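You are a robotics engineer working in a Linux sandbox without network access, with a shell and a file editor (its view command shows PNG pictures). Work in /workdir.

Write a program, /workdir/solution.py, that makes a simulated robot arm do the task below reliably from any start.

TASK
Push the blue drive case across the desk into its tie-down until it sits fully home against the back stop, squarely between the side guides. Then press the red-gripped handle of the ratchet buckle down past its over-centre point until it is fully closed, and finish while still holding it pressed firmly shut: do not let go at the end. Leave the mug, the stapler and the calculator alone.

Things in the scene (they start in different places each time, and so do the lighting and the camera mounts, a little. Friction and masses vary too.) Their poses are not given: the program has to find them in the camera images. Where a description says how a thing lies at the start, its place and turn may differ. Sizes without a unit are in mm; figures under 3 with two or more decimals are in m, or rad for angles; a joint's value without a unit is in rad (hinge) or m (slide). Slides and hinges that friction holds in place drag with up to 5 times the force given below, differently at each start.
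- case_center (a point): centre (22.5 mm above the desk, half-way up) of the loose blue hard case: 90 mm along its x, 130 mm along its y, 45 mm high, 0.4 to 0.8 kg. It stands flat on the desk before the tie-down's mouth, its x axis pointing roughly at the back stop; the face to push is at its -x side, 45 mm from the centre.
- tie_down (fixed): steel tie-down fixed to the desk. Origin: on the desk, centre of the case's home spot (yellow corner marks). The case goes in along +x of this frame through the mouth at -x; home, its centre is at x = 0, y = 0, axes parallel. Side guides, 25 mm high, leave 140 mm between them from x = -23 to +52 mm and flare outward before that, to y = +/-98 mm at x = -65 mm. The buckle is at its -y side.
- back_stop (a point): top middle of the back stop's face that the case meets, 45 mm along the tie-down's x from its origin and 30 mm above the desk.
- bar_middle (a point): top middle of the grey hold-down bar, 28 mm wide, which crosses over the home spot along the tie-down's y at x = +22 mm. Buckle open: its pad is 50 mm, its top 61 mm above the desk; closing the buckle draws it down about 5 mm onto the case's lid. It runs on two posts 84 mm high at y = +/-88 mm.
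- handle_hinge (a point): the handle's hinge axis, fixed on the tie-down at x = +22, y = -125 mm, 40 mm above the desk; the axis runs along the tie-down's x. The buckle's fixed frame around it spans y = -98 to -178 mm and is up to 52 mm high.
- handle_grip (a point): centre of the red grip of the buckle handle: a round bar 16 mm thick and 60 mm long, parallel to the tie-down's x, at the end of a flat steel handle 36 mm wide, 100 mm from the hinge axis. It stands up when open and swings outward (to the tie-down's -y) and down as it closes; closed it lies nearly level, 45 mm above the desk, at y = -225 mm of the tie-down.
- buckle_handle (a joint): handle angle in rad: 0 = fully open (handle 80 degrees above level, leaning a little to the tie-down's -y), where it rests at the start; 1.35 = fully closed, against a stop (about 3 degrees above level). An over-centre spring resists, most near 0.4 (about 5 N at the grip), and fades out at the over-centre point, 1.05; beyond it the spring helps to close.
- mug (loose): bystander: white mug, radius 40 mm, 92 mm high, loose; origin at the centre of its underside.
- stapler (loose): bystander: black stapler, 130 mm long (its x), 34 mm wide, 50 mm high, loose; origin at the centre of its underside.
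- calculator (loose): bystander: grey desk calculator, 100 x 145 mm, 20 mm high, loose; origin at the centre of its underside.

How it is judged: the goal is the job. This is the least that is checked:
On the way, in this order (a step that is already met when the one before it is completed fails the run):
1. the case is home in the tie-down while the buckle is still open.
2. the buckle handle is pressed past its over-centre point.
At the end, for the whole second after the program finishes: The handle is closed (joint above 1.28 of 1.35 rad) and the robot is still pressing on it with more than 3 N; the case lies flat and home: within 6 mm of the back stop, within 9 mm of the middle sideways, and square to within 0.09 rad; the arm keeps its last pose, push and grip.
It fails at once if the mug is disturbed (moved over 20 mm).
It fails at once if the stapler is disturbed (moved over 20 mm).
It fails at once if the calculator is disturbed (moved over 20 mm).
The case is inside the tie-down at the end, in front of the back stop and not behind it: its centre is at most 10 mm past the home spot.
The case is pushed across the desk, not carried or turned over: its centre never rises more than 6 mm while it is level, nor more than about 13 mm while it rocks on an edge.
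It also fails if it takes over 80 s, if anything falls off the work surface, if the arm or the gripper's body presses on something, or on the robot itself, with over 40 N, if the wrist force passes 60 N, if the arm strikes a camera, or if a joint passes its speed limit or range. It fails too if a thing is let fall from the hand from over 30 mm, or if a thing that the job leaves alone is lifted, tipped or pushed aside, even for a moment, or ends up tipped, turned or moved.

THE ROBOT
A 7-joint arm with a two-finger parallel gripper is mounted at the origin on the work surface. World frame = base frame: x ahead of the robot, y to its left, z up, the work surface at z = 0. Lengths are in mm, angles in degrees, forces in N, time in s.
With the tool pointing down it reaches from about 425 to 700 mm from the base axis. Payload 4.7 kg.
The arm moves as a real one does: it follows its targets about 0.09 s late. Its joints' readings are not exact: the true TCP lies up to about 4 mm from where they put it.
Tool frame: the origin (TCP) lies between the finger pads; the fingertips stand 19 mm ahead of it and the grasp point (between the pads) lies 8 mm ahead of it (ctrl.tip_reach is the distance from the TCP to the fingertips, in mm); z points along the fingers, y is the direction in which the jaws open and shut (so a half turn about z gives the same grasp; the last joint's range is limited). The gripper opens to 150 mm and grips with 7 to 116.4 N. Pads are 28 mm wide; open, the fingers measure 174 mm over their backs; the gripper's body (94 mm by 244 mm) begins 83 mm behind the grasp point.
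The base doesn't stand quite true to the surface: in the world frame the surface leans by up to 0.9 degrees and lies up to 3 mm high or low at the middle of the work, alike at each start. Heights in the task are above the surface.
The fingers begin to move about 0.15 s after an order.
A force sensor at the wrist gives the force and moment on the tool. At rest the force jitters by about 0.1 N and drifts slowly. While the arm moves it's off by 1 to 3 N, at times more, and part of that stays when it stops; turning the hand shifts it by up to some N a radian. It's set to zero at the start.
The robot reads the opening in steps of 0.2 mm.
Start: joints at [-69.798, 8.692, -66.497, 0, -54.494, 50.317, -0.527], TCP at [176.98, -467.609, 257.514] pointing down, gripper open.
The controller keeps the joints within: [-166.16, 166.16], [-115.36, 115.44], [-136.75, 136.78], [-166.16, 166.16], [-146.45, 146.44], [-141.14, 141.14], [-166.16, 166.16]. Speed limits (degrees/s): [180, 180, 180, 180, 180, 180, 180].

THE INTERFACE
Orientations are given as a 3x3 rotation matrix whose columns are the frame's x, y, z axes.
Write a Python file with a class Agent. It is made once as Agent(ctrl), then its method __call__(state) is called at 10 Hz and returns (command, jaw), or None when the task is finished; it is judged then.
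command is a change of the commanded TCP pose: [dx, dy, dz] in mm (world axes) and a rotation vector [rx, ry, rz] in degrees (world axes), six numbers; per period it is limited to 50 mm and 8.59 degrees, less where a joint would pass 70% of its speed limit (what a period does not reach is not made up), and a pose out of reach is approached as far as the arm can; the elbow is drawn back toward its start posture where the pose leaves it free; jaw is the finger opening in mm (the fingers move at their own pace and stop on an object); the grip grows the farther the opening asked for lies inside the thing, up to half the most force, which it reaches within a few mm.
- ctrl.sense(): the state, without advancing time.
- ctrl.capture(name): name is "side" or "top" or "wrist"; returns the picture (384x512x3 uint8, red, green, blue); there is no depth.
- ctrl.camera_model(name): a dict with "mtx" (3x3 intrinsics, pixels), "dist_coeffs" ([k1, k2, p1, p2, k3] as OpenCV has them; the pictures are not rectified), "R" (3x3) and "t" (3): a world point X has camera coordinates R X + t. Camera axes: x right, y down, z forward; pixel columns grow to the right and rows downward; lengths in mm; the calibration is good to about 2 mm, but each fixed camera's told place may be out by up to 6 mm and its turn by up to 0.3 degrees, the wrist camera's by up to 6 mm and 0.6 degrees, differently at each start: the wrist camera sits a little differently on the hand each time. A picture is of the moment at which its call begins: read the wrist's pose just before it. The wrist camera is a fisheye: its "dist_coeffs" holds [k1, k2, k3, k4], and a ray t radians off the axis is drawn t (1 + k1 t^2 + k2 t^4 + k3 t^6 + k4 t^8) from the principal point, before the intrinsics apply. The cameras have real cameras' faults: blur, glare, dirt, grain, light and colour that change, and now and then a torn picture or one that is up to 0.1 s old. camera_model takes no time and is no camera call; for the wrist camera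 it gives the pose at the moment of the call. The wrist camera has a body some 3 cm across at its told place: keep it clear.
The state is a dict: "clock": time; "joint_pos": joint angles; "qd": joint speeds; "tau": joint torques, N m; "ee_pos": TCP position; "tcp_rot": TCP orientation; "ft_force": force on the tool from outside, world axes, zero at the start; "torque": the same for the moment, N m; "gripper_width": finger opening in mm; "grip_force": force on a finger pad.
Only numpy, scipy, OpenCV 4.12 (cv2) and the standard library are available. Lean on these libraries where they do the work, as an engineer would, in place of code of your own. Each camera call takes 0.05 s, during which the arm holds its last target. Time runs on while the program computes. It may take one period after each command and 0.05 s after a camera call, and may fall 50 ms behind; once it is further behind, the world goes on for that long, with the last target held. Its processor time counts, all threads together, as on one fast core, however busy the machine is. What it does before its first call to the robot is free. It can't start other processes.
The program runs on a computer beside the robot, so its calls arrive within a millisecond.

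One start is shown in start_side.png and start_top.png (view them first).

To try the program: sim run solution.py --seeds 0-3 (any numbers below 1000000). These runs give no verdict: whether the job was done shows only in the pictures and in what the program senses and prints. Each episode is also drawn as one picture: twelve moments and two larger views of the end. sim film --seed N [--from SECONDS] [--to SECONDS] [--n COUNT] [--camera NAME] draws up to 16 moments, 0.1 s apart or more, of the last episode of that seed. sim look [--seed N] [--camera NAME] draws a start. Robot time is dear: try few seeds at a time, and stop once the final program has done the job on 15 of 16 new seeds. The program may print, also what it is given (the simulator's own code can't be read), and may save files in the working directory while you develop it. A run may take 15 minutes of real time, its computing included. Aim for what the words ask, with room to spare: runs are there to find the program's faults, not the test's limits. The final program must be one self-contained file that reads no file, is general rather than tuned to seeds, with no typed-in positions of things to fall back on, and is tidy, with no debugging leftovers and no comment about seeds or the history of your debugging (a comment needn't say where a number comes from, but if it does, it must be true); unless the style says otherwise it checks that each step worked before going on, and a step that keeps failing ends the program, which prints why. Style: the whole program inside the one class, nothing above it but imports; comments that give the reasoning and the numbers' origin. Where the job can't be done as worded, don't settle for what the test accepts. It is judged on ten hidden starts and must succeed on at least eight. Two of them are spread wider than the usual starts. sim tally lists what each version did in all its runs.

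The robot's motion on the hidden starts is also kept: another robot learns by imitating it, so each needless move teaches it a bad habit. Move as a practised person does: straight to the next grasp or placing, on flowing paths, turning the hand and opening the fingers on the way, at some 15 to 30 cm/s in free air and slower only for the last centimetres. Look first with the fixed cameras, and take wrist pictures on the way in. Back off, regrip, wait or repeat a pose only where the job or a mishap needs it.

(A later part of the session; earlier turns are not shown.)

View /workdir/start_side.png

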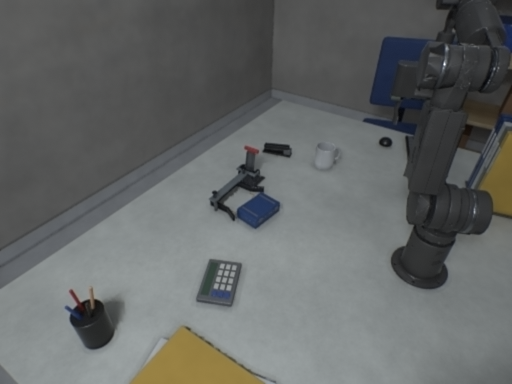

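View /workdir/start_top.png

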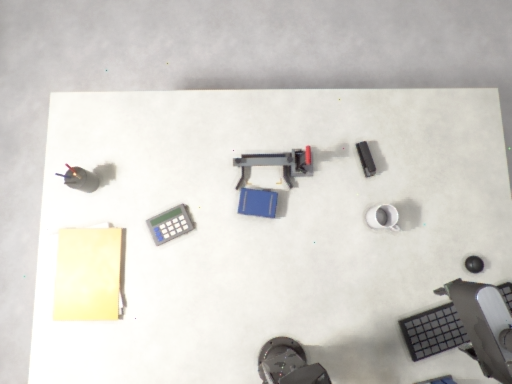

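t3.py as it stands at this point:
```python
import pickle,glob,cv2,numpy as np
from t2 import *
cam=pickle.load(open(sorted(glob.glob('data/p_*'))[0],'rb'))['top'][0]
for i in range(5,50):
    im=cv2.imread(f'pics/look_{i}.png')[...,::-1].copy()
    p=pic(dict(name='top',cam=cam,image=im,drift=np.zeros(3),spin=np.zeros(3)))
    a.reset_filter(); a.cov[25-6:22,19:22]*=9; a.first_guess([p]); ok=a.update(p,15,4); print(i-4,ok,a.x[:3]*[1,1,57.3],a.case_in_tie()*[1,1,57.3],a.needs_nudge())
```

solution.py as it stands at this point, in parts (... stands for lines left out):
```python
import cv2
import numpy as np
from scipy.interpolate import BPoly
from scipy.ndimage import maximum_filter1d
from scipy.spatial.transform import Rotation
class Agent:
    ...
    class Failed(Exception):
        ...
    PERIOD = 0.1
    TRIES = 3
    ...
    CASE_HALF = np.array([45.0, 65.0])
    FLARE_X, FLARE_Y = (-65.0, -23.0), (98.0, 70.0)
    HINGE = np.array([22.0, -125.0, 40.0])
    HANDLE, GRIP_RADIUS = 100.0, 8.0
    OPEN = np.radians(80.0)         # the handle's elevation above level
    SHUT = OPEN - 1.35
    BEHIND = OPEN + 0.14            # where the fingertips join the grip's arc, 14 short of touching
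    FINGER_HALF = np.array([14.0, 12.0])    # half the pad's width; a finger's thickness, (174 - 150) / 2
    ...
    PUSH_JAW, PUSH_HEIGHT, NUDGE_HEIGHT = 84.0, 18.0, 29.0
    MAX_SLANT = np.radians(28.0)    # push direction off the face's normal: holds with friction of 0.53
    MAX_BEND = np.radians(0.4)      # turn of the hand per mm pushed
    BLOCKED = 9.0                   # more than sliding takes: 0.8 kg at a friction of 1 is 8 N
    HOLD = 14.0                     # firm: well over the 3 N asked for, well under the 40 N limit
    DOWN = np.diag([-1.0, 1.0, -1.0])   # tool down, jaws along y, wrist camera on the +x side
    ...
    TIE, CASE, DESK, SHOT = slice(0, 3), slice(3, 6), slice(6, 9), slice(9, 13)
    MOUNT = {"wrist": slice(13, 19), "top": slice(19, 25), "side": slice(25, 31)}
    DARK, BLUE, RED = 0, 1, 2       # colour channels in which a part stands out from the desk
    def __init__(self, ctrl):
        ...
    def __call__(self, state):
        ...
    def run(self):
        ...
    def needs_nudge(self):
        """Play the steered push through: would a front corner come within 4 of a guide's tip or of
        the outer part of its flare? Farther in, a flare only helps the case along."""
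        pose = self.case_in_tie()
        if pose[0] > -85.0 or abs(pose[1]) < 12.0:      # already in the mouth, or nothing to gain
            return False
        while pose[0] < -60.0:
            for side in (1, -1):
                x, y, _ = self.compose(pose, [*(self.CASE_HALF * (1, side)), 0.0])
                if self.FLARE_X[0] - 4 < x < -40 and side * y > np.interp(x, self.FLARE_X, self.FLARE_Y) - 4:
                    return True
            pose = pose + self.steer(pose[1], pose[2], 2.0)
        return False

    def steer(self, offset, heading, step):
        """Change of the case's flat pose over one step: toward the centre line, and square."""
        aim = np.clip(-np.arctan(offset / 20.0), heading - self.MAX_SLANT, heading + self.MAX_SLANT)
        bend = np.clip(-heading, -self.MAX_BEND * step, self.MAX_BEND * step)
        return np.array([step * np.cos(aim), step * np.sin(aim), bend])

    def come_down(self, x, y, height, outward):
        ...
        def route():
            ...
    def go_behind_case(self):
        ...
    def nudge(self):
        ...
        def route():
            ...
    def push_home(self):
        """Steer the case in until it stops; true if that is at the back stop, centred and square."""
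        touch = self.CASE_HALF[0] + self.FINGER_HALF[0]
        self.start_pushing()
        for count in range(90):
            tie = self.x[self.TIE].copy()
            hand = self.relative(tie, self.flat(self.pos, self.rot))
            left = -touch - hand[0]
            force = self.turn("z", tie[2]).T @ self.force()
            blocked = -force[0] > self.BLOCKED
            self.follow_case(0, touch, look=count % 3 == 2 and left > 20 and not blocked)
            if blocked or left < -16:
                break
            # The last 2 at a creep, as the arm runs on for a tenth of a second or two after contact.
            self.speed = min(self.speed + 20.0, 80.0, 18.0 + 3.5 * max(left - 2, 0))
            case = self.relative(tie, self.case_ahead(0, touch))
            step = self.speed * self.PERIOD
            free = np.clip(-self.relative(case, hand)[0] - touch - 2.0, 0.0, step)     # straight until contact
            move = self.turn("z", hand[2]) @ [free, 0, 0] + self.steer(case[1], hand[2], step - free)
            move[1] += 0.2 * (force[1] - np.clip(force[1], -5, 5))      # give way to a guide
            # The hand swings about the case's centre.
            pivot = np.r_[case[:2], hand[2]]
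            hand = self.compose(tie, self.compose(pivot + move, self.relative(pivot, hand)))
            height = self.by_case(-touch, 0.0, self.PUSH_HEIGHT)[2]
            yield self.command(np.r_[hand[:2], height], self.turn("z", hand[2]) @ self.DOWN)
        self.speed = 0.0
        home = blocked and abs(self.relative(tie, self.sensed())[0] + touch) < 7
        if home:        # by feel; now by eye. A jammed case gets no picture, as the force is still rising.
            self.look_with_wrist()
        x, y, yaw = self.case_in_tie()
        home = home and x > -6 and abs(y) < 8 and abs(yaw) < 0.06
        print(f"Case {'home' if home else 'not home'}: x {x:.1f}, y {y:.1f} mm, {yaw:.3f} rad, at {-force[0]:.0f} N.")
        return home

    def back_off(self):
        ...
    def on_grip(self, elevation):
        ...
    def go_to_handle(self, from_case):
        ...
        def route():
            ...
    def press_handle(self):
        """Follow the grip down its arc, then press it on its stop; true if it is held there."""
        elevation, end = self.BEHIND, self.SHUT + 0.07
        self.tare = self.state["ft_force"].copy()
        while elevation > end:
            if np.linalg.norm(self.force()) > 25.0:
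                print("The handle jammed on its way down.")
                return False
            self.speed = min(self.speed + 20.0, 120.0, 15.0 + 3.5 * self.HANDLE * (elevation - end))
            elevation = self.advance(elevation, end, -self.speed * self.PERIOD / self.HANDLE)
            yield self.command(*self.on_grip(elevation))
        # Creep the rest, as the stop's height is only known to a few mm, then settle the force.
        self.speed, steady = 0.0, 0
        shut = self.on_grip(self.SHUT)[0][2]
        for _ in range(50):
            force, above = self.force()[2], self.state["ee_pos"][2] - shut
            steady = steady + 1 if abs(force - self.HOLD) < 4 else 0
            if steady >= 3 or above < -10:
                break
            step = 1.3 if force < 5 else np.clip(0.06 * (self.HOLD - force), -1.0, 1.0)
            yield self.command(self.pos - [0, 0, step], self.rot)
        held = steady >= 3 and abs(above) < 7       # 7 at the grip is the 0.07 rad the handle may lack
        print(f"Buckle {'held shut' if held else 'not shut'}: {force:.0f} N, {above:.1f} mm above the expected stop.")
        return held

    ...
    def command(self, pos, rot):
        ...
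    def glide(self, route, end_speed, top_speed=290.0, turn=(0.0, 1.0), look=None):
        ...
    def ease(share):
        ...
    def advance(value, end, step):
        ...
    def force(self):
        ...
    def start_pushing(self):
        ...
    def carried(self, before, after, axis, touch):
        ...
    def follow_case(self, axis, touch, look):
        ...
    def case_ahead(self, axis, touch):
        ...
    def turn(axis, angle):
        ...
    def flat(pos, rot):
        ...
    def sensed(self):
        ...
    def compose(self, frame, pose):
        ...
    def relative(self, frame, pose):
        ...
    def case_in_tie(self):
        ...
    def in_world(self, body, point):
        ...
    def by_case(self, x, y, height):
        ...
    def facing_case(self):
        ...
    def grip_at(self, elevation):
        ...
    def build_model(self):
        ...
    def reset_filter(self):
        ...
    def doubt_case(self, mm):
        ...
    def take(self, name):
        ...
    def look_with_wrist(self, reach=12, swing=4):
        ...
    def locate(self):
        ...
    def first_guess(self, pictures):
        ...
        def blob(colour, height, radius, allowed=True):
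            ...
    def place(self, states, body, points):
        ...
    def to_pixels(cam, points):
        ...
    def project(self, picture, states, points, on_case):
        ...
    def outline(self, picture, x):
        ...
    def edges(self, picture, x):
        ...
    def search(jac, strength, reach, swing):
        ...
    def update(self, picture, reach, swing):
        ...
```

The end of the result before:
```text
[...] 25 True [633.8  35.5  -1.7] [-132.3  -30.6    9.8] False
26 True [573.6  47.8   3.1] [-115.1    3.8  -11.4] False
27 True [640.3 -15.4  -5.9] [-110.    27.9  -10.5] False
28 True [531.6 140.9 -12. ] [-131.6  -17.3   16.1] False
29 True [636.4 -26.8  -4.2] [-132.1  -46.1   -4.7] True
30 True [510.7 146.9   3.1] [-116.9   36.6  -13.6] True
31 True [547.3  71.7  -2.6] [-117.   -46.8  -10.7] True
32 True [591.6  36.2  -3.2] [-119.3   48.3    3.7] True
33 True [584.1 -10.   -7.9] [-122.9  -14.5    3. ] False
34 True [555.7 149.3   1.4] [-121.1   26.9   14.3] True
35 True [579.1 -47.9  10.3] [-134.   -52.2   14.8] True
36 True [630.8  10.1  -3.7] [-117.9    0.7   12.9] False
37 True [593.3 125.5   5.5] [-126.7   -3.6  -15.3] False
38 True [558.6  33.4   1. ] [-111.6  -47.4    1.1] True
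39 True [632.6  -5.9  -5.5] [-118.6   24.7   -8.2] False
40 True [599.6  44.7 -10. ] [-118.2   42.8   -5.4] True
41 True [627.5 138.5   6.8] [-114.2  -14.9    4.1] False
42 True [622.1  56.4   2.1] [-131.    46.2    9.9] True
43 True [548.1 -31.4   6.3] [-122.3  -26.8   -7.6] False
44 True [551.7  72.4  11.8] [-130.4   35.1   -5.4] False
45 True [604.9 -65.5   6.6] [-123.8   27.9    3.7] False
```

```bash
cd /workdir; python3 - <<'E'
s=open('solution.py').read()
def R(a,b):
    global s
    assert s.count(a)==1,a
    s=s.replace(a,b)
R("""            pose = pose + self.steer(pose[1], pose[2], 2.0)
""","""            # Count on two thirds of the slant only: the fingers slip a little when they also turn the case.
            pose = pose + self.steer(pose[1], pose[2], 2.0, self.MAX_SLANT * 2 / 3)
""")
R("def steer(self, offset, heading, step):","def steer(self, offset, heading, step, slant):")
R("heading - self.MAX_SLANT, heading + self.MAX_SLANT)","heading - slant, heading + slant)")
R("""            move = self.turn("z", hand[2]) @ [free, 0, 0] + self.steer(case[1], hand[2], step - free)
""","""            move = self.turn("z", hand[2]) @ [free, 0, 0] + self.steer(case[1], hand[2], step - free, self.MAX_SLANT)
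""")
R("""        held = steady >= 3 and abs(above) < 7       # 7 at the grip is the 0.07 rad the handle may lack
""","""        held = steady >= 3 and abs(above) < 8       # room for the errors of the TCP (4) and the desk (3)
""")
open('solution.py','w').write(s)
E
python3 t3.py | awk '{print $1,$NF}' | tr '\n' ' '; cat > hold.py <<'E'

_B2=Agent
class Agent(_B2):
    def run(s):
        yield from super().run()
        for i in range(11): yield s.command(s.pos,s.rot)
E
cat solution.py devtail.py hold.py > devf.py; sim run devf.py --seeds 12-12; python3 ana.py 1 v | cut -c1-170 | grep -v go_to_h
```

```text
1 False 2 False 3 False 4 False 5 False 6 False 7 True 8 False 9 True 10 True 11 True 12 True 13 True 14 False 15 True 16 False 17 False 18 False 19 False 20 True 21 False 22 True 23 True 24 False 25 False 26 False 27 True 28 False 29 True 30 True 31 True 32 True 33 False 34 True 35 True 36 False 37 False 38 True 39 False 40 True 41 False 42 True 43 True 44 True 45 True seed 12: ran (14.59 s, 0.09 s of it while the program computed)
  peaks (forces smoothed over 0.04 s; joint_speed as a share of its limit): {'wrist_N': 15.9, 'joint_speed': 0.49}
  printed:
    Case home: x 0.1, y 0.0 mm, 0.006 rad, at 9 N.
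    Buckle held shut: 12 N, 1.3 mm above the expected stop.
    508_222
seed 12 drawn, picture: /workdir/pics/film_15_12.png
1 run
1799219417_508_222.pkl start [-125.8  -28.   -13. ] end [0.1 0.  0.3] tip [  21.6 -224.3   52.4] F [-0.5 -0.4 13.8] latF 0.0 rej 0 / 13
     [('run', 0.0), ('', 12.0)] desk [2.2 0.5 0.4] mount [ 1.4  2.1 -4.5] dTie [ 3.5 -0.5  0.2]
0.00 run/nudge/co [-237.5 -721.8  257.6] [-236.9 -722.5  248.5] -61.2 F [0. 0. 0.] case [-125.8  -28.   -13. ] (True, array([-0.1,  0.4,  0.1]), np.float64(0.0))
0.29 run/nudge/co [-235.6 -709.   257.9] [-236.7 -722.4  248.8] -61.3 F [ 0.4 -1.   0.1] case [-125.8  -28.   -13. ] 
0.39 run/nudge/co [-232.9 -689.7  258.2] [-237.8 -718.5  252.8] -61.7 F [ 0.9 -1.7  3. ] case [-125.8  -28.   -13. ] 
0.49 run/nudge/co [-229.2 -664.3  258.5] [-240.2 -707.   255.2] -62.0 F [-2.3 -3.6  3.1] case [-125.8  -28.   -13. ] 
0.59 run/nudge/co [-225.2 -636.3  258.8] [-233.9 -684.9  256.3] -61.1 F [2.8 0.6 3. ] case [-125.8  -28.   -13. ] 
0.69 run/nudge/co [-221.3 -608.7  259. ] [-229.3 -658.6  257.1] -59.7 F [-0.1 -0.9  3.3] case [-125.8  -28.   -13. ] 
2.49 run/nudge/co [-154.9 -145.6  159.7] [-162.5 -180.8  198.2] -13.3 F [ 1.2 -2.   3.7] case [-125.8  -28.   -13. ] 
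2.59 run/nudge/co [-153.1 -133.5  134.4] [-159.1 -158.2  178.9] -13.0 F [ 1.1 -1.4  4.2] case [-125.8  -28.   -13. ] 
2.69 run/nudge/co [-152.1 -126.4  111. ] [-157.1 -141.6  155.7] -13.0 F [-0.9  2.9  2.9] case [-125.8  -28.   -13. ] 
2.79 run/nudge/co [-151.3 -122.2   90.8] [-155.9 -130.8  130.9] -13.0 F [-0.8 -0.5  1.8] case [-126.7  -28.6  -12.8] (True, array([-0.1,  0.1,  0.3]), np.float64(-0.03))
2.94 run/nudge/co [-150.6 -119.2   73.9] [-156.6 -125.3  107.4] -13.1 F [-1.5 -2.3  6.4] case [-126.7  -28.6  -12.8] 
3.04 run/nudge/co [-150.  -116.6   61.4] [-151.4 -119.8   88.5] -13.0 F [0.7 0.1 2.3] case [-127.2  -28.7  -12.9] (True, array([ 0. , -1.4,  0.1]), np.float64(-0.01))
3.19 run/nudge/co [-149.1 -115.6   54.4] [-153.8 -119.4   71.3] -12.9 F [-1.8 -3.4  6. ] case [-127.2  -28.7  -12.9] 
3.29 run/nudge/co [-148.6 -113.2   50.6] [-149.8 -116.1   60.4] -12.8 F [-0.  -0.8  1.8] case [-127.2  -28.7  -12.9] 
3.39 run/nudge/co [-148.1 -111.    49.6] [-148.3 -114.4   54. ] -12.8 F [ 0.3 -1.2  2.5] case [-127.2  -28.7  -12.9] 
3.49 run/nudge    [-146.5 -104.2   49.6] [-148.2 -112.5   50.6] -12.8 F [0. 0. 0.] case [-127.2  -28.7  -12.9] 
3.59 run/nudge    [-144.5  -95.4   49.6] [-148.5 -110.    48.1] -12.9 F [1.  0.2 0.7] case [-127.2  -28.7  -12.9] 
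3.69 run/nudge    [-142.5  -86.6   49.6] [-150.9 -106.8   45.8] -13.1 F [ 0.2 -1.2 -0.2] case [-129.6  -29.1  -13.5] (True, array([-2.6, -0.2, -0.6]), np.float64(-0.01))
3.84 run/nudge    [-140.8  -79.    49.6] [-146.5  -97.2   47.2] -12.8 F [-1.2 -1.4 -1.4] case [-126.7  -22.   -13.2] 
3.94 run/nudge    [-139.6  -73.6   49.6] [-142.6  -89.1   48.1] -12.9 F [ 0.1 -1.3 -1.1] case [-122.7  -13.9  -13.4] 
4.04 run/nudge    [-138.7  -69.7   49.6] [-140.6  -79.4   48.9] -12.8 F [ 0.1  0.1 -0.4] case [-119.3   -4.3  -14.1] (True, array([ 1.7, -0.5, -0.9]), np.float64(-0.0))
4.19 run/nudge/gl [-142.6  -74.7   49.8] [-139.9  -72.8   49.3] -12.8 F [-0.  -1.9  0.3] case [-117.4    5.3  -14.1] 
4.29 run/nudge/gl [-154.3  -80.1   50. ] [-139.3  -71.    49.6] -13.2 F [ 0.4 -0.2 -0.4] case [-117.4    5.3  -14.1] 
4.39 run/nudge/gl [-173.7  -80.5   50.2] [-138.9  -71.3   52.1] -13.1 F [ 4.   2.6 -0.2] case [-117.4    5.3  -14.1] 
4.49 run/nudge/gl [-192.3  -73.6   50.1] [-151.4  -77.9   52.5] -13.2 F [ 1.9 -2.7 -0.1] case [-117.4    5.3  -14.1] 
4.59 run/nudge/gl [-206.7  -59.9   49.5] [-173.   -76.5   52.9] -13.4 F [ 1.5 -1.5  0.7] case [-117.4    5.3  -14.1] 
4.69 run/nudge/gl [-214.2  -41.5   48.3] [-191.6  -68.6   52.5] -13.6 F [-0.2 -0.3  0.6] case [-117.4    5.3  -14.1] 
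4.79 run/nudge/gl [-214.8  -21.7   46.6] [-204.3  -53.9   52.1] -13.7 F [0.9 0.6 0.3] case [-117.4    5.3  -14.1] 
4.89 run/nudge/gl [-210.1   -3.4   44.6] [-216.   -38.2   48.1] -13.6 F [-2.8 -2.6 -0.5] case [-115.6    4.1  -14. ] (True, array([ 1.7, -1.6,  0.1]), np.float64(0.0))
5.04 run/nudge/gl [-201.     8.6   42.3] [-212.6  -15.5   46.7] -13.4 F [ 1.1 -0.9  1.1] case [-115.6    4.1  -14. ] 
5.14 run/nudge/gl [-193.5   16.6   40.9] [-208.3   -3.9   44. ] -13.8 F [-1.8  0.7 -0.3] case [-115.6    3.9  -13.8] (True, array([ 0. , -0.2,  0.1]), np.float64(0.01))
5.29 run/nudge/gl [-187.5   19.1   39.9] [-200.3   13.9   42.6] -13.3 F [-3.9  3.7  1.7] case [-115.6    3.9  -13.8] 
5.39 run/nudge/gl [-182.7   19.1   39.7] [-195.    15.7   40.4] -13.6 F [ 0.4 -0.2 -0.3] case [-115.6    3.9  -13.8] 
5.49 run/push_hom [-176.4   17.4   39.7] [-187.    20.6   39.8] -13.5 F [0. 0. 0.] case [-115.6    3.9  -13.8] 
5.59 run/push_hom [-169.2   12.5   39.7] [-181.4   21.    39.9] -13.4 F [ 0.4 -0.3  0.5] case [-115.6    3.9  -13.8] 
5.69 run/push_hom [-161.8    8.7   39.5] [-175.3   17.6   39.6] -12.5 F [ 0.8 -0.6 -0.6] case [-114.6    4.1  -13.6] (True, array([ 0.9, -0.1,  0.2]), np.float64(-0.0))
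5.84 run/push_hom [-154.2    4.9   39.5] [-169.1   11.    39.5] -9.6 F [ 0.2 -0.3  0.6] case [-109.1    1.2  -11.3] 
5.94 run/push_hom [-146.4    1.3   39.5] [-163.8    6.3   39.3] -6.8 F [-1.3 -0.7  2.3] case [-103.4   -0.8   -8.5] 
6.04 run/push_hom [-138.4    0.1   39.4] [-156.2    2.7   39.3] -3.7 F [-1.6  0.3  1.9] case [-95.5  -0.8  -4.2] (True, array([0.2, 0.5, 1.2]), np.float64(0.0))
6.19 run/push_hom [-130.4   -0.    39.4] [-147.1   -1.1   39.2] -1.0 F [-3.4 -0.8  3.8] case [-86.3  -1.9  -1.5] 
6.29 run/push_hom [-122.4   -0.1   39.4] [-140.2   -1.    39.2] -0.2 F [-2.6 -0.4  2.1] case [-79.5  -0.9  -0.7] 
6.39 run/push_hom [-114.4   -0.2   39.4] [-131.1   -0.6   39.1] -0.1 F [-1.4 -0.1  0.9] case [-70.3  -0.4  -0.5] (True, array([0.5, 0. , 0.2]), np.float64(0.0))
6.54 run/push_hom [-106.4   -0.3   39.5] [-121.    -1.    39.2] -0.1 F [-2.4 -0.8  2.1] case [-60.6  -0.7  -0.5] 
6.64 run/push_hom [-98.4  -0.3  39.5] [-113.9   -0.6   39.2] 0.1 F [-1.3 -0.5  1.6] case [-53.5  -0.2  -0.3] 
6.74 run/push_hom [-90.4  -0.5  39.4] [-104.9   -0.3   39.3] 0.0 F [-0.8  0.5  1.2] case [-43.8   0.7  -0.2] (True, array([1.4, 0.3, 0.1]), np.float64(0.0))
6.89 run/push_hom [-82.4  -0.7  39.5] [-96.1  -0.9  39.5] 0.0 F [-2.3 -0.4  2.3] case [-36.4   0.1  -0.2] 
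6.99 run/push_hom [-74.4  -0.9  39.5] [-89.1  -0.8  39.5] 0.1 F [-1.1  0.3  1.7] case [-29.4   0.4  -0.2] 
7.09 run/push_hom [-68.2  -0.9  39.6] [-80.5  -0.7  39.5] 0.1 F [-0.6  0.3  1.3] case [-20.7   0.4  -0.2] 
7.19 run/push_hom [-64.1  -0.9  39.6] [-72.9  -0.9  39.5] 0.1 F [-1.3 -0.3  1.7] case [-13.2   0.1  -0.2] 
7.29 run/push_hom [-61.5  -0.9  39.7] [-67.1  -1.1  39.5] 0.0 F [-1.  -0.3  0.9] case [-7.4 -0.  -0.2] 
7.39 run/push_hom [-59.7  -1.   39.7] [-63.5  -1.2  39.5] 0.1 F [-0.9 -0.4  1.4] case [-3.8 -0.1 -0.2] 
7.49 run/push_hom [-57.9  -1.   39.7] [-61.4  -1.4  39.6] 0.2 F [-2.6 -0.7  2.1] case [-1.7 -0.2 -0.1] 
7.59 run/push_hom [-56.1  -1.   39.7] [-60.8  -1.8  39.6] 0.7 F [-5.6 -0.7  4.4] case [-1.1 -0.1  0.4] 
9.74 run/press_ha [  20.8 -121.2  163.3] [  21.4 -103.3  165. ] -89.6 F [0. 0. 0.] case [0.1 0.  0.3] 
9.84 run/press_ha [  20.8 -131.6  161.9] [  23.6 -111.5  163.5] -90.2 F [ 0.   1.2 -0.2] case [0.1 0.  0.3] 
9.94 run/press_ha [  20.8 -144.   159.2] [  23.6 -121.3  162.1] -90.1 F [-1.   0.8  0.9] case [0.1 0.  0.3] 
10.04 run/press_ha [  20.8 -156.3  155.3] [  24.3 -132.5  161.5] -90.1 F [-0.1  0.5  3.5] case [0.1 0.  0.3] 
10.14 run/press_ha [  20.9 -168.2  150.2] [  24.5 -144.7  159.5] -90.1 F [-0.8  2.5  4.4] case [0.1 0.  0.3] 
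10.24 run/press_ha [  20.9 -179.4  143.7] [  24.6 -157.5  156. ] -90.2 F [1.  2.3 4.6] case [0.1 0.  0.3] 
10.34 run/press_ha [  21.  -189.8  136.1] [  24.8 -169.9  151.1] -90.1 F [1.2 2.1 5.8] case [0.1 0.  0.3] 
10.44 run/press_ha [  21.  -199.1  127.3] [  25.  -181.7  144.9] -90.1 F [1.5 1.3 6.1] case [0.1 0.  0.3] 
10.54 run/press_ha [  21.1 -207.   117.6] [  25.1 -192.6  137.2] -90.1 F [2.1 0.1 6.3] case [0.1 0.  0.3] 
10.64 run/press_ha [  21.2 -213.3  107. ] [  25.3 -202.8  128.1] -90.2 F [1.9 0.4 3.8] case [0.1 0.  0.3] 
10.74 run/press_ha [  21.3 -217.7   96.4] [  23.2 -213.1  117.6] -90.3 F [ 2.  -0.6  2.1] case [0.1 0.  0.3] 
10.84 run/press_ha [  21.3 -219.7   89.3] [  21.4 -223.3  106.2] -90.6 F [ 1.  -4.3  1. ] case [0.1 0.  0.3] 
10.94 run/press_ha [  21.4 -220.5   84.6] [  20.7 -226.    96. ] -90.6 F [-0.7 -1.3  0.3] case [0.1 0.  0.3] 
11.04 run/press_ha [  21.4 -221.1   80.1] [  21.  -224.9   89.3] -90.4 F [-0.4 -0.4  0.4] case [0.1 0.  0.3] 
11.14 run/press_ha [  21.4 -221.1   78.8] [  21.9 -223.3   85.7] -90.2 F [ 0.1 -0.1  0.8] case [0.1 0.  0.3] 
11.24 run/press_ha [  21.4 -221.1   77.5] [  22.1 -222.7   82.8] -90.2 F [-0.4 -0.4  0.8] case [0.1 0.  0.3] 
11.34 run/press_ha [  21.4 -221.1   76.2] [  22.1 -222.5   80.7] -90.1 F [-0.4 -0.1  0.7] case [0.1 0.  0.3] 
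11.44 run/press_ha [  21.4 -221.1   74.9] [  21.9 -222.4   78.6] -90.1 F [-0.4 -0.4  1. ] case [0.1 0.  0.3] 
11.54 run/press_ha [  21.4 -221.1   73.6] [  21.7 -222.1   76.7] -90.1 F [-0.1  0.   1.1] case [0.1 0.  0.3] 
11.64 run/press_ha [  21.4 -221.1   72.3] [  21.6 -221.7   75. ] -90.0 F [-0.2  0.   1. ] case [0.1 0.  0.3] 
11.74 run/press_ha [  21.4 -221.1   72. ] [  21.6 -221.6   74.5] -90.1 F [-0.7 -0.4  8.7] case [0.1 0.  0.3] 
11.84 run/press_ha [  21.4 -221.1   71.8] [  21.6 -221.6   74.5] -90.1 F [-0.6 -0.7 10.8] case [0.1 0.  0.3] 
11.94 run/press_ha [  21.4 -221.1   71.6] [  21.6 -221.6   74.5] -90.1 F [-0.4 -0.6 11.8] case [0.1 0.  0.3] 
12.04              [  21.4 -221.1   71.6] [  21.6 -221.6   74.4] -90.1 F [-0.4 -0.6 12.3] case [0.1 0.  0.3] 
12.14              [  21.4 -221.1   71.6] [  21.6 -221.7   74.4] -90.1 F [-0.4 -0.6 12.6] case [0.1 0.  0.3] 
12.24              [  21.4 -221.1   71.6] [  21.6 -221.7   74.4] -90.1 F [-0.3 -0.6 12.7] case [0.1 0.  0.3] 
12.34              [  21.4 -221.1   71.6] [  21.6 -221.6   74.4] -90.1 F [-0.4 -0.6 12.8] case [0.1 0.  0.3] 
12.44              [  21.4 -221.1   71.6] [  21.6 -221.7   74.4] -90.1 F [-0.4 -0.6 13. ] case [0.1 0.  0.3] 
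12.54              [  21.4 -221.1   71.6] [  21.6 -221.7   74.4] -90.1 F [-0.4 -0.6 13.2] case [0.1 0.  0.3] 
12.64              [  21.4 -221.1   71.6] [  21.6 -221.6   74.4] -90.1 F [-0.5 -0.6 13.1] case [0.1 0.  0.3] 
12.74              [  21.4 -221.1   71.6] [  21.6 -221.7   74.4] -90.1 F [-0.5 -0.5 13.4] case [0.1 0.  0.3] 
12.84              [  21.4 -221.1   71.6] [  21.6 -221.7   74.4] -90.1 F [-0.5 -0.5 13.5] case [0.1 0.  0.3] 
12.94              [  21.4 -221.1   71.6] [  21.6 -221.7   74.4] -90.1 F [-0.5 -0.6 13.7] case [0.1 0.  0.3] 
13.04              [  21.4 -221.1   71.6] [  21.6 -221.7   74.4] -90.1 F [-0.3 -0.5 13.8] case [0.1 0.  0.3] 
13.14              [  21.4 -221.1   71.6] [  21.6 -221.6   74.4] -90.1 F [-0.5 -0.5 13.8] case [0.1 0.  0.3]
```

```bash
cd /workdir; sed -n 1,300p solution.py; awk 'length>120{print FILENAME": "FNR" "length}' solution.py
```

```text
import cv2
import numpy as np
from scipy.interpolate import BPoly
from scipy.ndimage import maximum_filter1d
from scipy.spatial.transform import Rotation


class Agent:
    """Push the drive case home into its tie-down, then press the buckle shut and hold it.

    Seeing: box models of the case and the tie-down are fitted to the edges in the pictures. One
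    Kalman filter holds both poses together with the errors of the desk and the three cameras.
    Moving: the job is a generator that yields one command per period. Two spread fingers push the
    case and steer it; a case that would catch on a guide's tip is first nudged sideways. The shut
    fingertips then follow the grip round its hinge and press it on its stop.

    Lengths are in mm, angles in rad, forces in N. A flat pose is (x, y, yaw).
    """

    class Failed(Exception):
        """A step kept failing; the message says why."""

    PERIOD = 0.1
    TRIES = 3

    # From the task's description.
    CASE_HALF = np.array([45.0, 65.0])
    FLARE_X, FLARE_Y = (-65.0, -23.0), (98.0, 70.0)
    HINGE = np.array([22.0, -125.0, 40.0])
    HANDLE, GRIP_RADIUS = 100.0, 8.0
    OPEN = np.radians(80.0)         # the handle's elevation above level
    SHUT = OPEN - 1.35
    BEHIND = OPEN + 0.14            # where the fingertips join the grip's arc, 14 short of touching
    FINGER_HALF = np.array([14.0, 12.0])    # half the pad's width; a finger's thickness, (174 - 150) / 2

    # Pushing. Fingers 84 apart bear well out on the 130 face, so that the case turns with the
    # hand, yet stay on the face with the hand 10 off centre. With the tips 18 above the desk the
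    # gripper's body, 94 higher, clears the posts (84) and the mug (92). Beside the case the tips
    # stay higher, above the guides (25) and the calculator (20).
    PUSH_JAW, PUSH_HEIGHT, NUDGE_HEIGHT = 84.0, 18.0, 29.0
    MAX_SLANT = np.radians(28.0)    # push direction off the face's normal: holds with friction of 0.53
    MAX_BEND = np.radians(0.4)      # turn of the hand per mm pushed
    BLOCKED = 9.0                   # more than sliding takes: 0.8 kg at a friction of 1 is 8 N
    HOLD = 14.0                     # firm: well over the 3 N asked for, well under the 40 N limit
    DOWN = np.diag([-1.0, 1.0, -1.0])   # tool down, jaws along y, wrist camera on the +x side

    # The filter's state: two flat poses; the desk's height and slopes; errors of a single picture
    # (shift and age); each camera's shift and turn.
    TIE, CASE, DESK, SHOT = slice(0, 3), slice(3, 6), slice(6, 9), slice(9, 13)
    MOUNT = {"wrist": slice(13, 19), "top": slice(19, 25), "side": slice(25, 31)}
    DARK, BLUE, RED = 0, 1, 2       # colour channels in which a part stands out from the desk

    def __init__(self, ctrl):
        self.ctrl = ctrl
        cv2.setNumThreads(1)
        self.build_model()
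        self.jaw, self.speed = 150.0, 0.0
        self.wrist = None
        self.job = self.run()

    def __call__(self, state):
        self.state = state
        self.wrist_before, self.wrist = self.wrist, (state["clock"], self.ctrl.camera_model("wrist"))
        try:
            return next(self.job, None)
        except self.Failed as reason:
            print("Stopped:", reason)
            return None

    # ------------------------------------------------------------------ the job

    def run(self):
        self.locate()
        # Commands are changes, so the commanded pose is counted on from the arm's stated start.
        self.pos = np.array([176.98, -467.609, 257.514])
        self.rot = self.turn("z", np.radians(-69.798 + 0.527)) @ self.DOWN
        for _ in range(self.TRIES):
            if self.needs_nudge():
                yield from self.nudge()
            else:
                yield from self.go_behind_case()
            if not self.needs_nudge() and (yield from self.push_home()):
                break
            yield from self.back_off()
        else:
            raise self.Failed("the case would not go home")
        for attempt in range(self.TRIES):
            yield from self.go_to_handle(from_case=attempt == 0)
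            if (yield from self.press_handle()):
                return
        raise self.Failed("the handle would not close")

    def needs_nudge(self):
        """Play the steered push through: would a front corner come within 4 of a guide's tip or of
        the outer part of its flare? Farther in, a flare only helps the case along."""
        pose = self.case_in_tie()
        if pose[0] > -85.0 or abs(pose[1]) < 12.0:      # already in the mouth, or nothing to gain
            return False
        while pose[0] < -60.0:
            for side in (1, -1):
                x, y, _ = self.compose(pose, [*(self.CASE_HALF * (1, side)), 0.0])
                if self.FLARE_X[0] - 4 < x < -40 and side * y > np.interp(x, self.FLARE_X, self.FLARE_Y) - 4:
                    return True
            # Count on two thirds of the slant only: the fingers slip a little when they also turn the case.
            pose = pose + self.steer(pose[1], pose[2], 2.0, self.MAX_SLANT * 2 / 3)
        return False

    def steer(self, offset, heading, step, slant):
        """Change of the case's flat pose over one step: toward the centre line, and square."""
        aim = np.clip(-np.arctan(offset / 20.0), heading - slant, heading + slant)
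        bend = np.clip(-heading, -self.MAX_BEND * step, self.MAX_BEND * step)
        return np.array([step * np.cos(aim), step * np.sin(aim), bend])

    def come_down(self, x, y, height, outward):
        """Arc over the things on the desk and come down at (x, y) of the case's frame, the last
        bit heading against `outward`. Wrist pictures refine the goal; each halts the target for
        0.05 s, so they are taken once the hand is slowing down."""
        start = self.pos

        def route():
            goal = self.by_case(x, y, height)
            out = self.turn("z", self.x[self.CASE][2]) @ [*outward, 0.0]
            above = goal + 12 * out + [0, 0, np.clip(0.45 * np.linalg.norm(goal - start), 90, 220)]
            return [start + [0, 0, max(0.0, 130 - start[2])], above, above, goal + 22 * out, goal], self.facing_case()

        yield from self.glide(route, end_speed=45.0, turn=(0.0, 0.75), look=lambda left: 15 < left < 85)

    def go_behind_case(self):
        self.jaw = self.PUSH_JAW
        yield from self.come_down(-self.CASE_HALF[0] - self.FINGER_HALF[0] - 8, 0.0, self.PUSH_HEIGHT, (-1, 0))

    def nudge(self):
        """Push the case onto the centre line with the shut fingers, then round its rear corner."""
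        side = np.sign(self.case_in_tie()[1])
        touch = self.CASE_HALF + self.FINGER_HALF
        self.jaw = 0.0
        yield from self.come_down(0.0, side * (touch[1] + 7), self.NUDGE_HEIGHT, (0, side))
        self.start_pushing()
        along = -side * self.turn("z", self.x[self.CASE][2])[:, 1]
        for count in range(40):
            self.follow_case(1, touch[1], look=count % 3 == 2)
            case = self.relative(self.x[self.TIE], self.case_ahead(1, touch[1]))
            left = side * (case[1] + 20.0 * np.sin(case[2]))    # a point a little ahead of its centre
            if left < 2.0 or -self.force() @ along > self.BLOCKED:
                break
            self.speed = min(self.speed + 25.0, 90.0, 30.0 + 3.0 * left)
            yield self.command(self.pos + along * self.speed * self.PERIOD, self.rot)
        self.x[self.CASE] = self.case_ahead(1, touch[1])
        self.speed = 0.0

        def route():
            if self.relative(self.x[self.CASE], self.flat(self.pos, self.rot))[0] < -touch[0] + 4:
                self.jaw = self.PUSH_JAW        # past the corner, there is room to spread the fingers
            high, low = self.NUDGE_HEIGHT, self.PUSH_HEIGHT
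            points = [(-5, 104, high), (-95, 120, high), (-100, 55, high), (-88, 0, low), (-touch[0] - 8, 0, low)]
            return [self.by_case(x, side * y, z) for x, y, z in points], self.facing_case()

        yield from self.glide(route, end_speed=45.0, top_speed=200.0, look=lambda left: 15 < left < 60)

    def push_home(self):
        """Steer the case in until it stops; true if that is at the back stop, centred and square."""
        touch = self.CASE_HALF[0] + self.FINGER_HALF[0]
        self.start_pushing()
        for count in range(90):
            tie = self.x[self.TIE].copy()
            hand = self.relative(tie, self.flat(self.pos, self.rot))
            left = -touch - hand[0]
            force = self.turn("z", tie[2]).T @ self.force()
            blocked = -force[0] > self.BLOCKED
            self.follow_case(0, touch, look=count % 3 == 2 and left > 20 and not blocked)
            if blocked or left < -16:
                break
            # The last 2 at a creep, as the arm runs on for a tenth of a second or two after contact.
            self.speed = min(self.speed + 20.0, 80.0, 18.0 + 3.5 * max(left - 2, 0))
            case = self.relative(tie, self.case_ahead(0, touch))
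            step = self.speed * self.PERIOD
            free = np.clip(-self.relative(case, hand)[0] - touch - 2.0, 0.0, step)     # straight until contact
            move = self.turn("z", hand[2]) @ [free, 0, 0] + self.steer(case[1], hand[2], step - free, self.MAX_SLANT)
            move[1] += 0.2 * (force[1] - np.clip(force[1], -5, 5))      # give way to a guide
            # The hand swings about the case's centre.
            pivot = np.r_[case[:2], hand[2]]
            hand = self.compose(tie, self.compose(pivot + move, self.relative(pivot, hand)))
            height = self.by_case(-touch, 0.0, self.PUSH_HEIGHT)[2]
            yield self.command(np.r_[hand[:2], height], self.turn("z", hand[2]) @ self.DOWN)
        self.speed = 0.0
        home = blocked and abs(self.relative(tie, self.sensed())[0] + touch) < 7
        if home:        # by feel; now by eye. A jammed case gets no picture, as the force is still rising.
            self.look_with_wrist()
        x, y, yaw = self.case_in_tie()
        home = home and x > -6 and abs(y) < 8 and abs(yaw) < 0.06
        print(f"Case {'home' if home else 'not home'}: x {x:.1f}, y {y:.1f} mm, {yaw:.3f} rad, at {-force[0]:.0f} N.")
        return home

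    def back_off(self):
        """Let off at once, lift clear of a case that stopped short, and look at it afresh."""
        rot, self.speed = self.rot, 0.0
        yield self.command(self.state["ee_pos"] + 4 * rot[:, 0], rot)
        start, back = self.pos, 20 * rot[:, 0]
        yield from self.glide(lambda: ([start + back, start + back + [0, 0, 50]], rot), end_speed=20.0)
        self.doubt_case(10.0)
        if not any(self.look_with_wrist(reach=24, swing=10) for _ in range(self.TRIES)):
            raise self.Failed("the case was lost from sight")

    def on_grip(self, elevation):
        """Hand pose with the fingertips on the grip, for a given elevation of the handle.

        The tips are thin but 28 wide, so the hand is turned to lay that width across the round grip.
        This way round, the turn swings the gripper's body away from the open handle. The hand leans
        38 degrees to start the grip outward, and eases to 8 to press it down; leaning moves the whole
        arm, so that is over before the stop is near."""
        lean = self.turn("x", -np.radians(8 + 30 * self.ease((np.degrees(elevation) - 10) / 80)))
        tcp = self.grip_at(elevation) + (self.GRIP_RADIUS + self.ctrl.tip_reach) * lean[:, 2]
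        rot = self.turn("z", self.x[self.TIE][2]) @ lean @ self.turn("z", -np.pi / 2) @ self.DOWN
        return self.in_world(self.TIE, tcp), rot

    def go_to_handle(self, from_case):
        """Swing over the bar and its posts to just behind the open grip, heading along its arc."""
        start, back = self.pos, self.rot[:, 0]
        if from_case:       # draw back before rising, or the fingers would drag the case up with them
            leave = [start + 30 * back, start + 45 * back, start + 15 * back + [0, 0, 165]]
        else:               # straight up and over the top, as the handle may have sprung open again
            leave = [start + [0, 0, 200], self.in_world(self.TIE, [22, -120, 260])]

        def route():
            if self.pos[2] > start[2] + 10:
                self.jaw = 0.0
            goal, rot = self.on_grip(self.BEHIND)
            lead = goal + self.turn("z", self.x[self.TIE][2]) @ [0, 45, 10]
            return [*leave, lead, goal], rot

        yield from self.glide(route, end_speed=60.0, turn=(0.2, 1.0))

    def press_handle(self):
        """Follow the grip down its arc, then press it on its stop; true if it is held there."""
        elevation, end = self.BEHIND, self.SHUT + 0.07
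        self.tare = self.state["ft_force"].copy()
        while elevation > end:
            if np.linalg.norm(self.force()) > 25.0:
                print("The handle jammed on its way down.")
                return False
            self.speed = min(self.speed + 20.0, 120.0, 15.0 + 3.5 * self.HANDLE * (elevation - end))
            elevation = self.advance(elevation, end, -self.speed * self.PERIOD / self.HANDLE)
            yield self.command(*self.on_grip(elevation))
        # Creep the rest, as the stop's height is only known to a few mm, then settle the force.
        self.speed, steady = 0.0, 0
        shut = self.on_grip(self.SHUT)[0][2]
        for _ in range(50):
            force, above = self.force()[2], self.state["ee_pos"][2] - shut
            steady = steady + 1 if abs(force - self.HOLD) < 4 else 0
            if steady >= 3 or above < -10:
                break
            step = 1.3 if force < 5 else np.clip(0.06 * (self.HOLD - force), -1.0, 1.0)
            yield self.command(self.pos - [0, 0, step], self.rot)
        held = steady >= 3 and abs(above) < 8       # room for the errors of the TCP (4) and the desk (3)
        print(f"Buckle {'held shut' if held else 'not shut'}: {force:.0f} N, {above:.1f} mm above the expected stop.")
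        return held

    # ------------------------------------------------------------------ moving

    def command(self, pos, rot):
        change = np.r_[pos - self.pos, Rotation.from_matrix(rot @ self.rot.T).as_rotvec(degrees=True)]
        self.pos, self.rot = pos, rot
        return change, self.jaw

    def glide(self, route, end_speed, top_speed=290.0, turn=(0.0, 1.0), look=None):
        """Follow a Bezier curve through free air. route() gives its further control points and the
        final orientation, afresh each period. The hand turns during the share `turn` of the way;
        look(distance left) says where wrist pictures are wanted."""
        start, start_rot, done, count, next_look = self.pos, self.rot, 0.0, 0, 0
        while done < 1.0:
            points, rot = route()
            curve = BPoly(np.array([start, *points])[:, None], [0, 1])(np.linspace(0, 1, 120))
            steps = np.linalg.norm(np.diff(curve, axis=0), axis=1)
            share = self.ease((np.r_[0, steps.cumsum()] / steps.sum() - turn[0]) / (turn[1] - turn[0]))
            spin = np.outer(share, Rotation.from_matrix(rot @ start_rot.T).as_rotvec())
            # A radian counts as 200 of the way, which keeps a period's turn under the 8.59 degree limit.
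            way = np.r_[0, np.hypot(steps, 200 * np.linalg.norm(np.diff(spin, axis=0), axis=1)).cumsum()]
            left = (1 - done) * way[-1]
            self.speed = min(self.speed + 65.0, top_speed, np.sqrt(end_speed ** 2 + 700 * max(left - 8, 0)))
            done = self.advance(done, 1.0, self.speed * self.PERIOD / way[-1])
            pose = np.array([np.interp(done * way[-1], way, column) for column in np.c_[curve, spin].T])
            count += 1
            if look and look(left) and count >= next_look:
                self.look_with_wrist()
                next_look = count + 2
            if np.linalg.norm(self.state["ft_force"]) > 35.0 and count > 4:
                raise self.Failed("the hand met something in what should be free air")
            yield self.command(pose[:3], Rotation.from_rotvec(pose[3:]).as_matrix() @ start_rot)

    @staticmethod
    def ease(share):
        share = np.clip(share, 0.0, 1.0)
        return share ** 2 * (3 - 2 * share)

    @staticmethod
    def advance(value, end, step):
        """One step toward the end, taking in a remnant so small that it would be a stutter."""
        return end if abs(end - value) < 1.5 * abs(step) else value + step

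    def force(self):
```

```bash
cd /workdir; python3 - <<'E'
s=open('solution.py').read()
def R(a,b):
    global s
    assert s.count(a)==1,a
    s=s.replace(a,b)
R("""            if self.needs_nudge():
                yield from self.nudge()
""","""            # Plan with room to spare, as the fingers slip a little when they also turn the case.
            if self.would_catch(margin=4.0, slant=self.MAX_SLANT * 2 / 3):
                yield from self.nudge()
""")
R("""            if not self.needs_nudge() and (yield from self.push_home()):
""","""            # Once behind the case, give the push up only if the closer view shows that it must catch.
            if not self.would_catch(margin=-2.0, slant=self.MAX_SLANT) and (yield from self.push_home()):
""")
R('''    def needs_nudge(self):
        """Play the steered push through: would a front corner come within 4 of a guide's tip or of
        the outer part''','''    def would_catch(self, margin, slant):
        """Play the steered push through: would a front corner come within `margin` of a guide's tip or of
        the outer part''')
R("""                if self.FLARE_X[0] - 4 < x < -40 and side * y > np.interp(x, self.FLARE_X, self.FLARE_Y) - 4:
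""","""                if self.FLARE_X[0] - margin < x < -40 and side * y > np.interp(x, self.FLARE_X, self.FLARE_Y) - margin:
""")
R("""            # Count on two thirds of the slant only: the fingers slip a little when they also turn the case.
            pose = pose + self.steer(pose[1], pose[2], 2.0, self.MAX_SLANT * 2 / 3)
""","""            pose = pose + self.steer(pose[1], pose[2], 2.0, slant)
""")
R("< -touch[0] + 4:","< -touch[0] - 5:")
open('solution.py','w').write(s)
E
python3 fake.py | grep minz | head -3; sim run solution.py --seeds 100-107
```

```text
(660, 10, -12) (-117, 41, 8) [('nudge', 0), ('push_home', 55), ('go_to_handle', 74), ('press_handle', 94)] 116 minz 230 rot 7.7
(570, -60, 2) (-120, 15, 0) [('go_behind_case', 0), ('push_home', 28), ('go_to_handle', 48), ('press_handle', 68)] 90 minz 221 rot 7.7
(570, -60, 2) (-120, 20, 0) [('go_behind_case', 0), ('push_home', 28), ('go_to_handle', 49), ('press_handle', 69)] 91 minz 221 rot 7.7
seed 100: ran (11.52 s, 0.07 s of it while the program computed)
  peaks (forces smoothed over 0.04 s; joint_speed as a share of its limit): {'wrist_N': 17.96, 'joint_speed': 0.49}
  printed:
    Case home: x -0.9, y -0.2 mm, 0.008 rad, at 12 N.
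    Buckle held shut: 11 N, 1.8 mm above the expected stop.
seed 101: ran (14.83 s, 0.08 s of it while the program computed)
  peaks (forces smoothed over 0.04 s; joint_speed as a share of its limit): {'wrist_N': 19.17, 'joint_speed': 0.48}
  printed:
    Case home: x -0.6, y 0.3 mm, 0.006 rad, at 11 N.
    Buckle held shut: 12 N, 1.1 mm above the expected stop.
seed 102: ran (11.42 s, 0.07 s of it while the program computed)
  peaks (forces smoothed over 0.04 s; joint_speed as a share of its limit): {'wrist_N': 16.26, 'joint_speed': 0.48}
  printed:
    Case home: x 0.0, y 0.3 mm, 0.006 rad, at 10 N.
    Buckle held shut: 12 N, 3.5 mm above the expected stop.
seed 103: ran (13.02 s, 0.07 s of it while the program computed)
  peaks (forces smoothed over 0.04 s; joint_speed as a share of its limit): {'wrist_N': 16.75, 'joint_speed': 0.55}
  printed:
    Case home: x -0.5, y 0.1 mm, -0.002 rad, at 9 N.
    Buckle held shut: 12 N, 1.4 mm above the expected stop.
seed 104: ran (12.03 s, 0.08 s of it while the program computed)
  peaks (forces smoothed over 0.04 s; joint_speed as a share of its limit): {'wrist_N': 31.48, 'joint_speed': 0.25}
  printed:
    Case not home: x -66.2, y 1.2 mm, 0.012 rad, at 19 N.
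    Case not home: x -61.8, y 1.6 mm, 0.045 rad, at 12 N.
    Case not home: x -61.2, y 1.0 mm, 0.062 rad, at 11 N.
    Stopped: the case would not go home
seed 105: ran (13.12 s, 0.07 s of it while the program computed)
  peaks (forces smoothed over 0.04 s; joint_speed as a share of its limit): {'wrist_N': 15.41, 'joint_speed': 0.51}
  printed:
    Case home: x -0.1, y 0.3 mm, 0.002 rad, at 9 N.
    Buckle held shut: 14 N, 1.9 mm above the expected stop.
seed 106: ran (12.67 s, 0.07 s of it while the program computed)
  peaks (forces smoothed over 0.04 s; joint_speed as a share of its limit): {'wrist_N': 17.27, 'joint_speed': 0.56}
  printed:
    Case home: x -0.0, y 0.3 mm, -0.003 rad, at 11 N.
    Buckle held shut: 12 N, 0.1 mm above the expected stop.
seed 107: ran (13.43 s, 0.08 s of it while the program computed)
  peaks (forces smoothed over 0.04 s; joint_speed as a share of its limit): {'wrist_N': 22.36, 'joint_speed': 0.54}
  printed:
    Case home: x -0.6, y 0.0 mm, 0.004 rad, at 12 N.
    Buckle held shut: 14 N, 4.1 mm above the expected stop.
seed 100 drawn, picture: /workdir/pics/film_23_100.png
seed 101 drawn, picture: /workdir/pics/film_23_101.png
seed 102 drawn, picture: /workdir/pics/film_23_102.png
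seed 103 drawn, picture: /workdir/pics/film_23_103.png
seed 104 drawn, picture: /workdir/pics/film_23_104.png
seed 105 drawn, picture: /workdir/pics/film_23_105.png
seed 106 drawn, picture: /workdir/pics/film_23_106.png
seed 107 drawn, picture: /workdir/pics/film_23_107.png
8 run
```

View /workdir/pics/film_23_104.png

```bash
cd /workdir; sim film --seed 104 --from 3.5 --to 6 --n 12 --camera wrist;  sim film --seed 104 --from 3.5 --to 6 --n 12 --camera side
```

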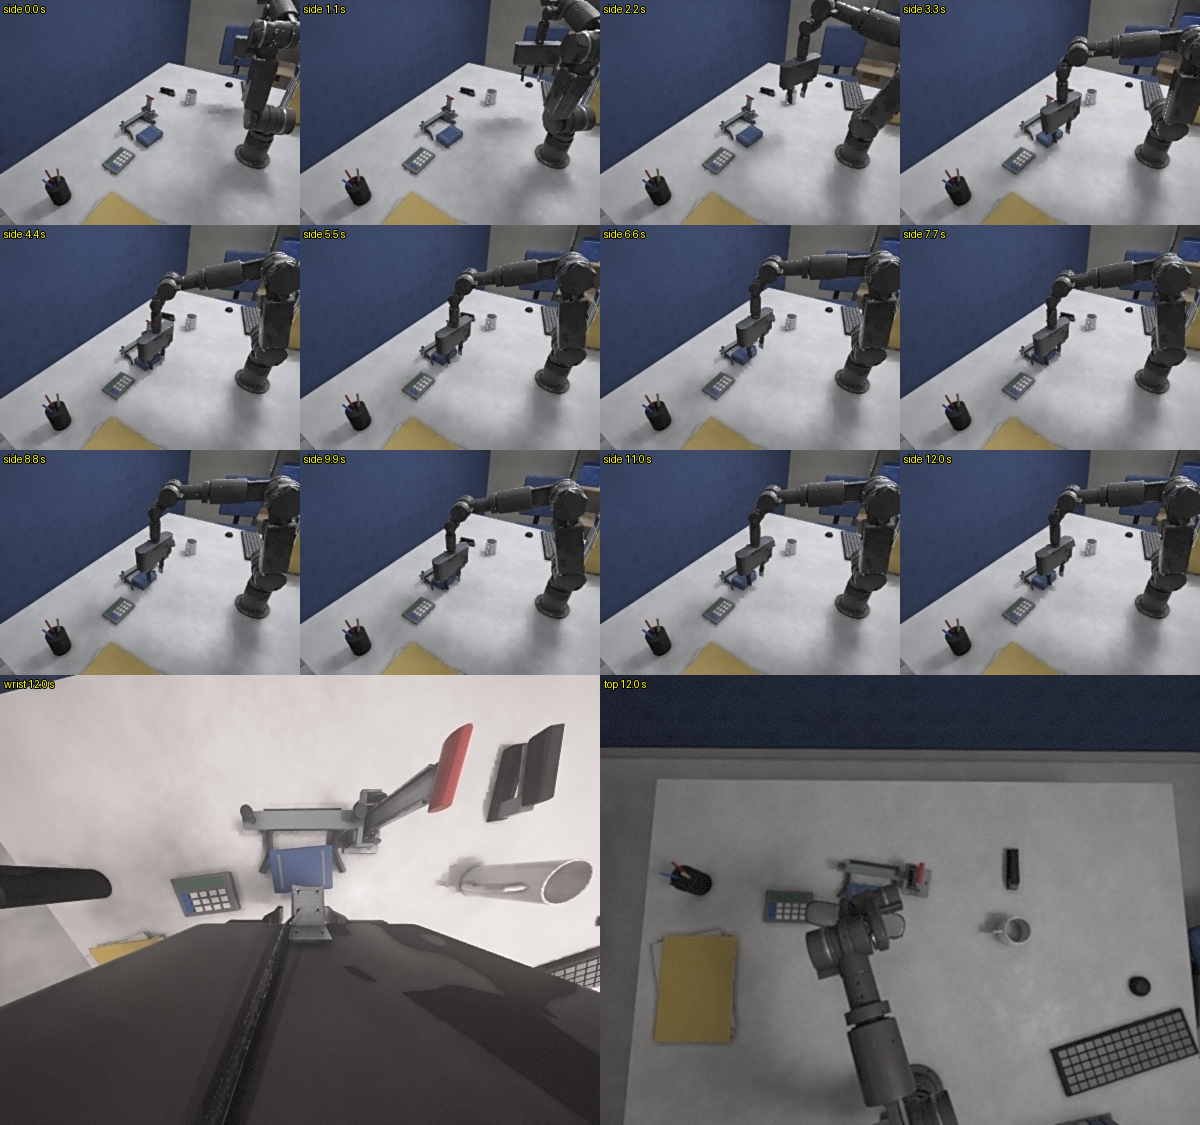

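```text
picture: /workdir/pics/part_2_104.png
picture: /workdir/pics/part_3_104.png
```

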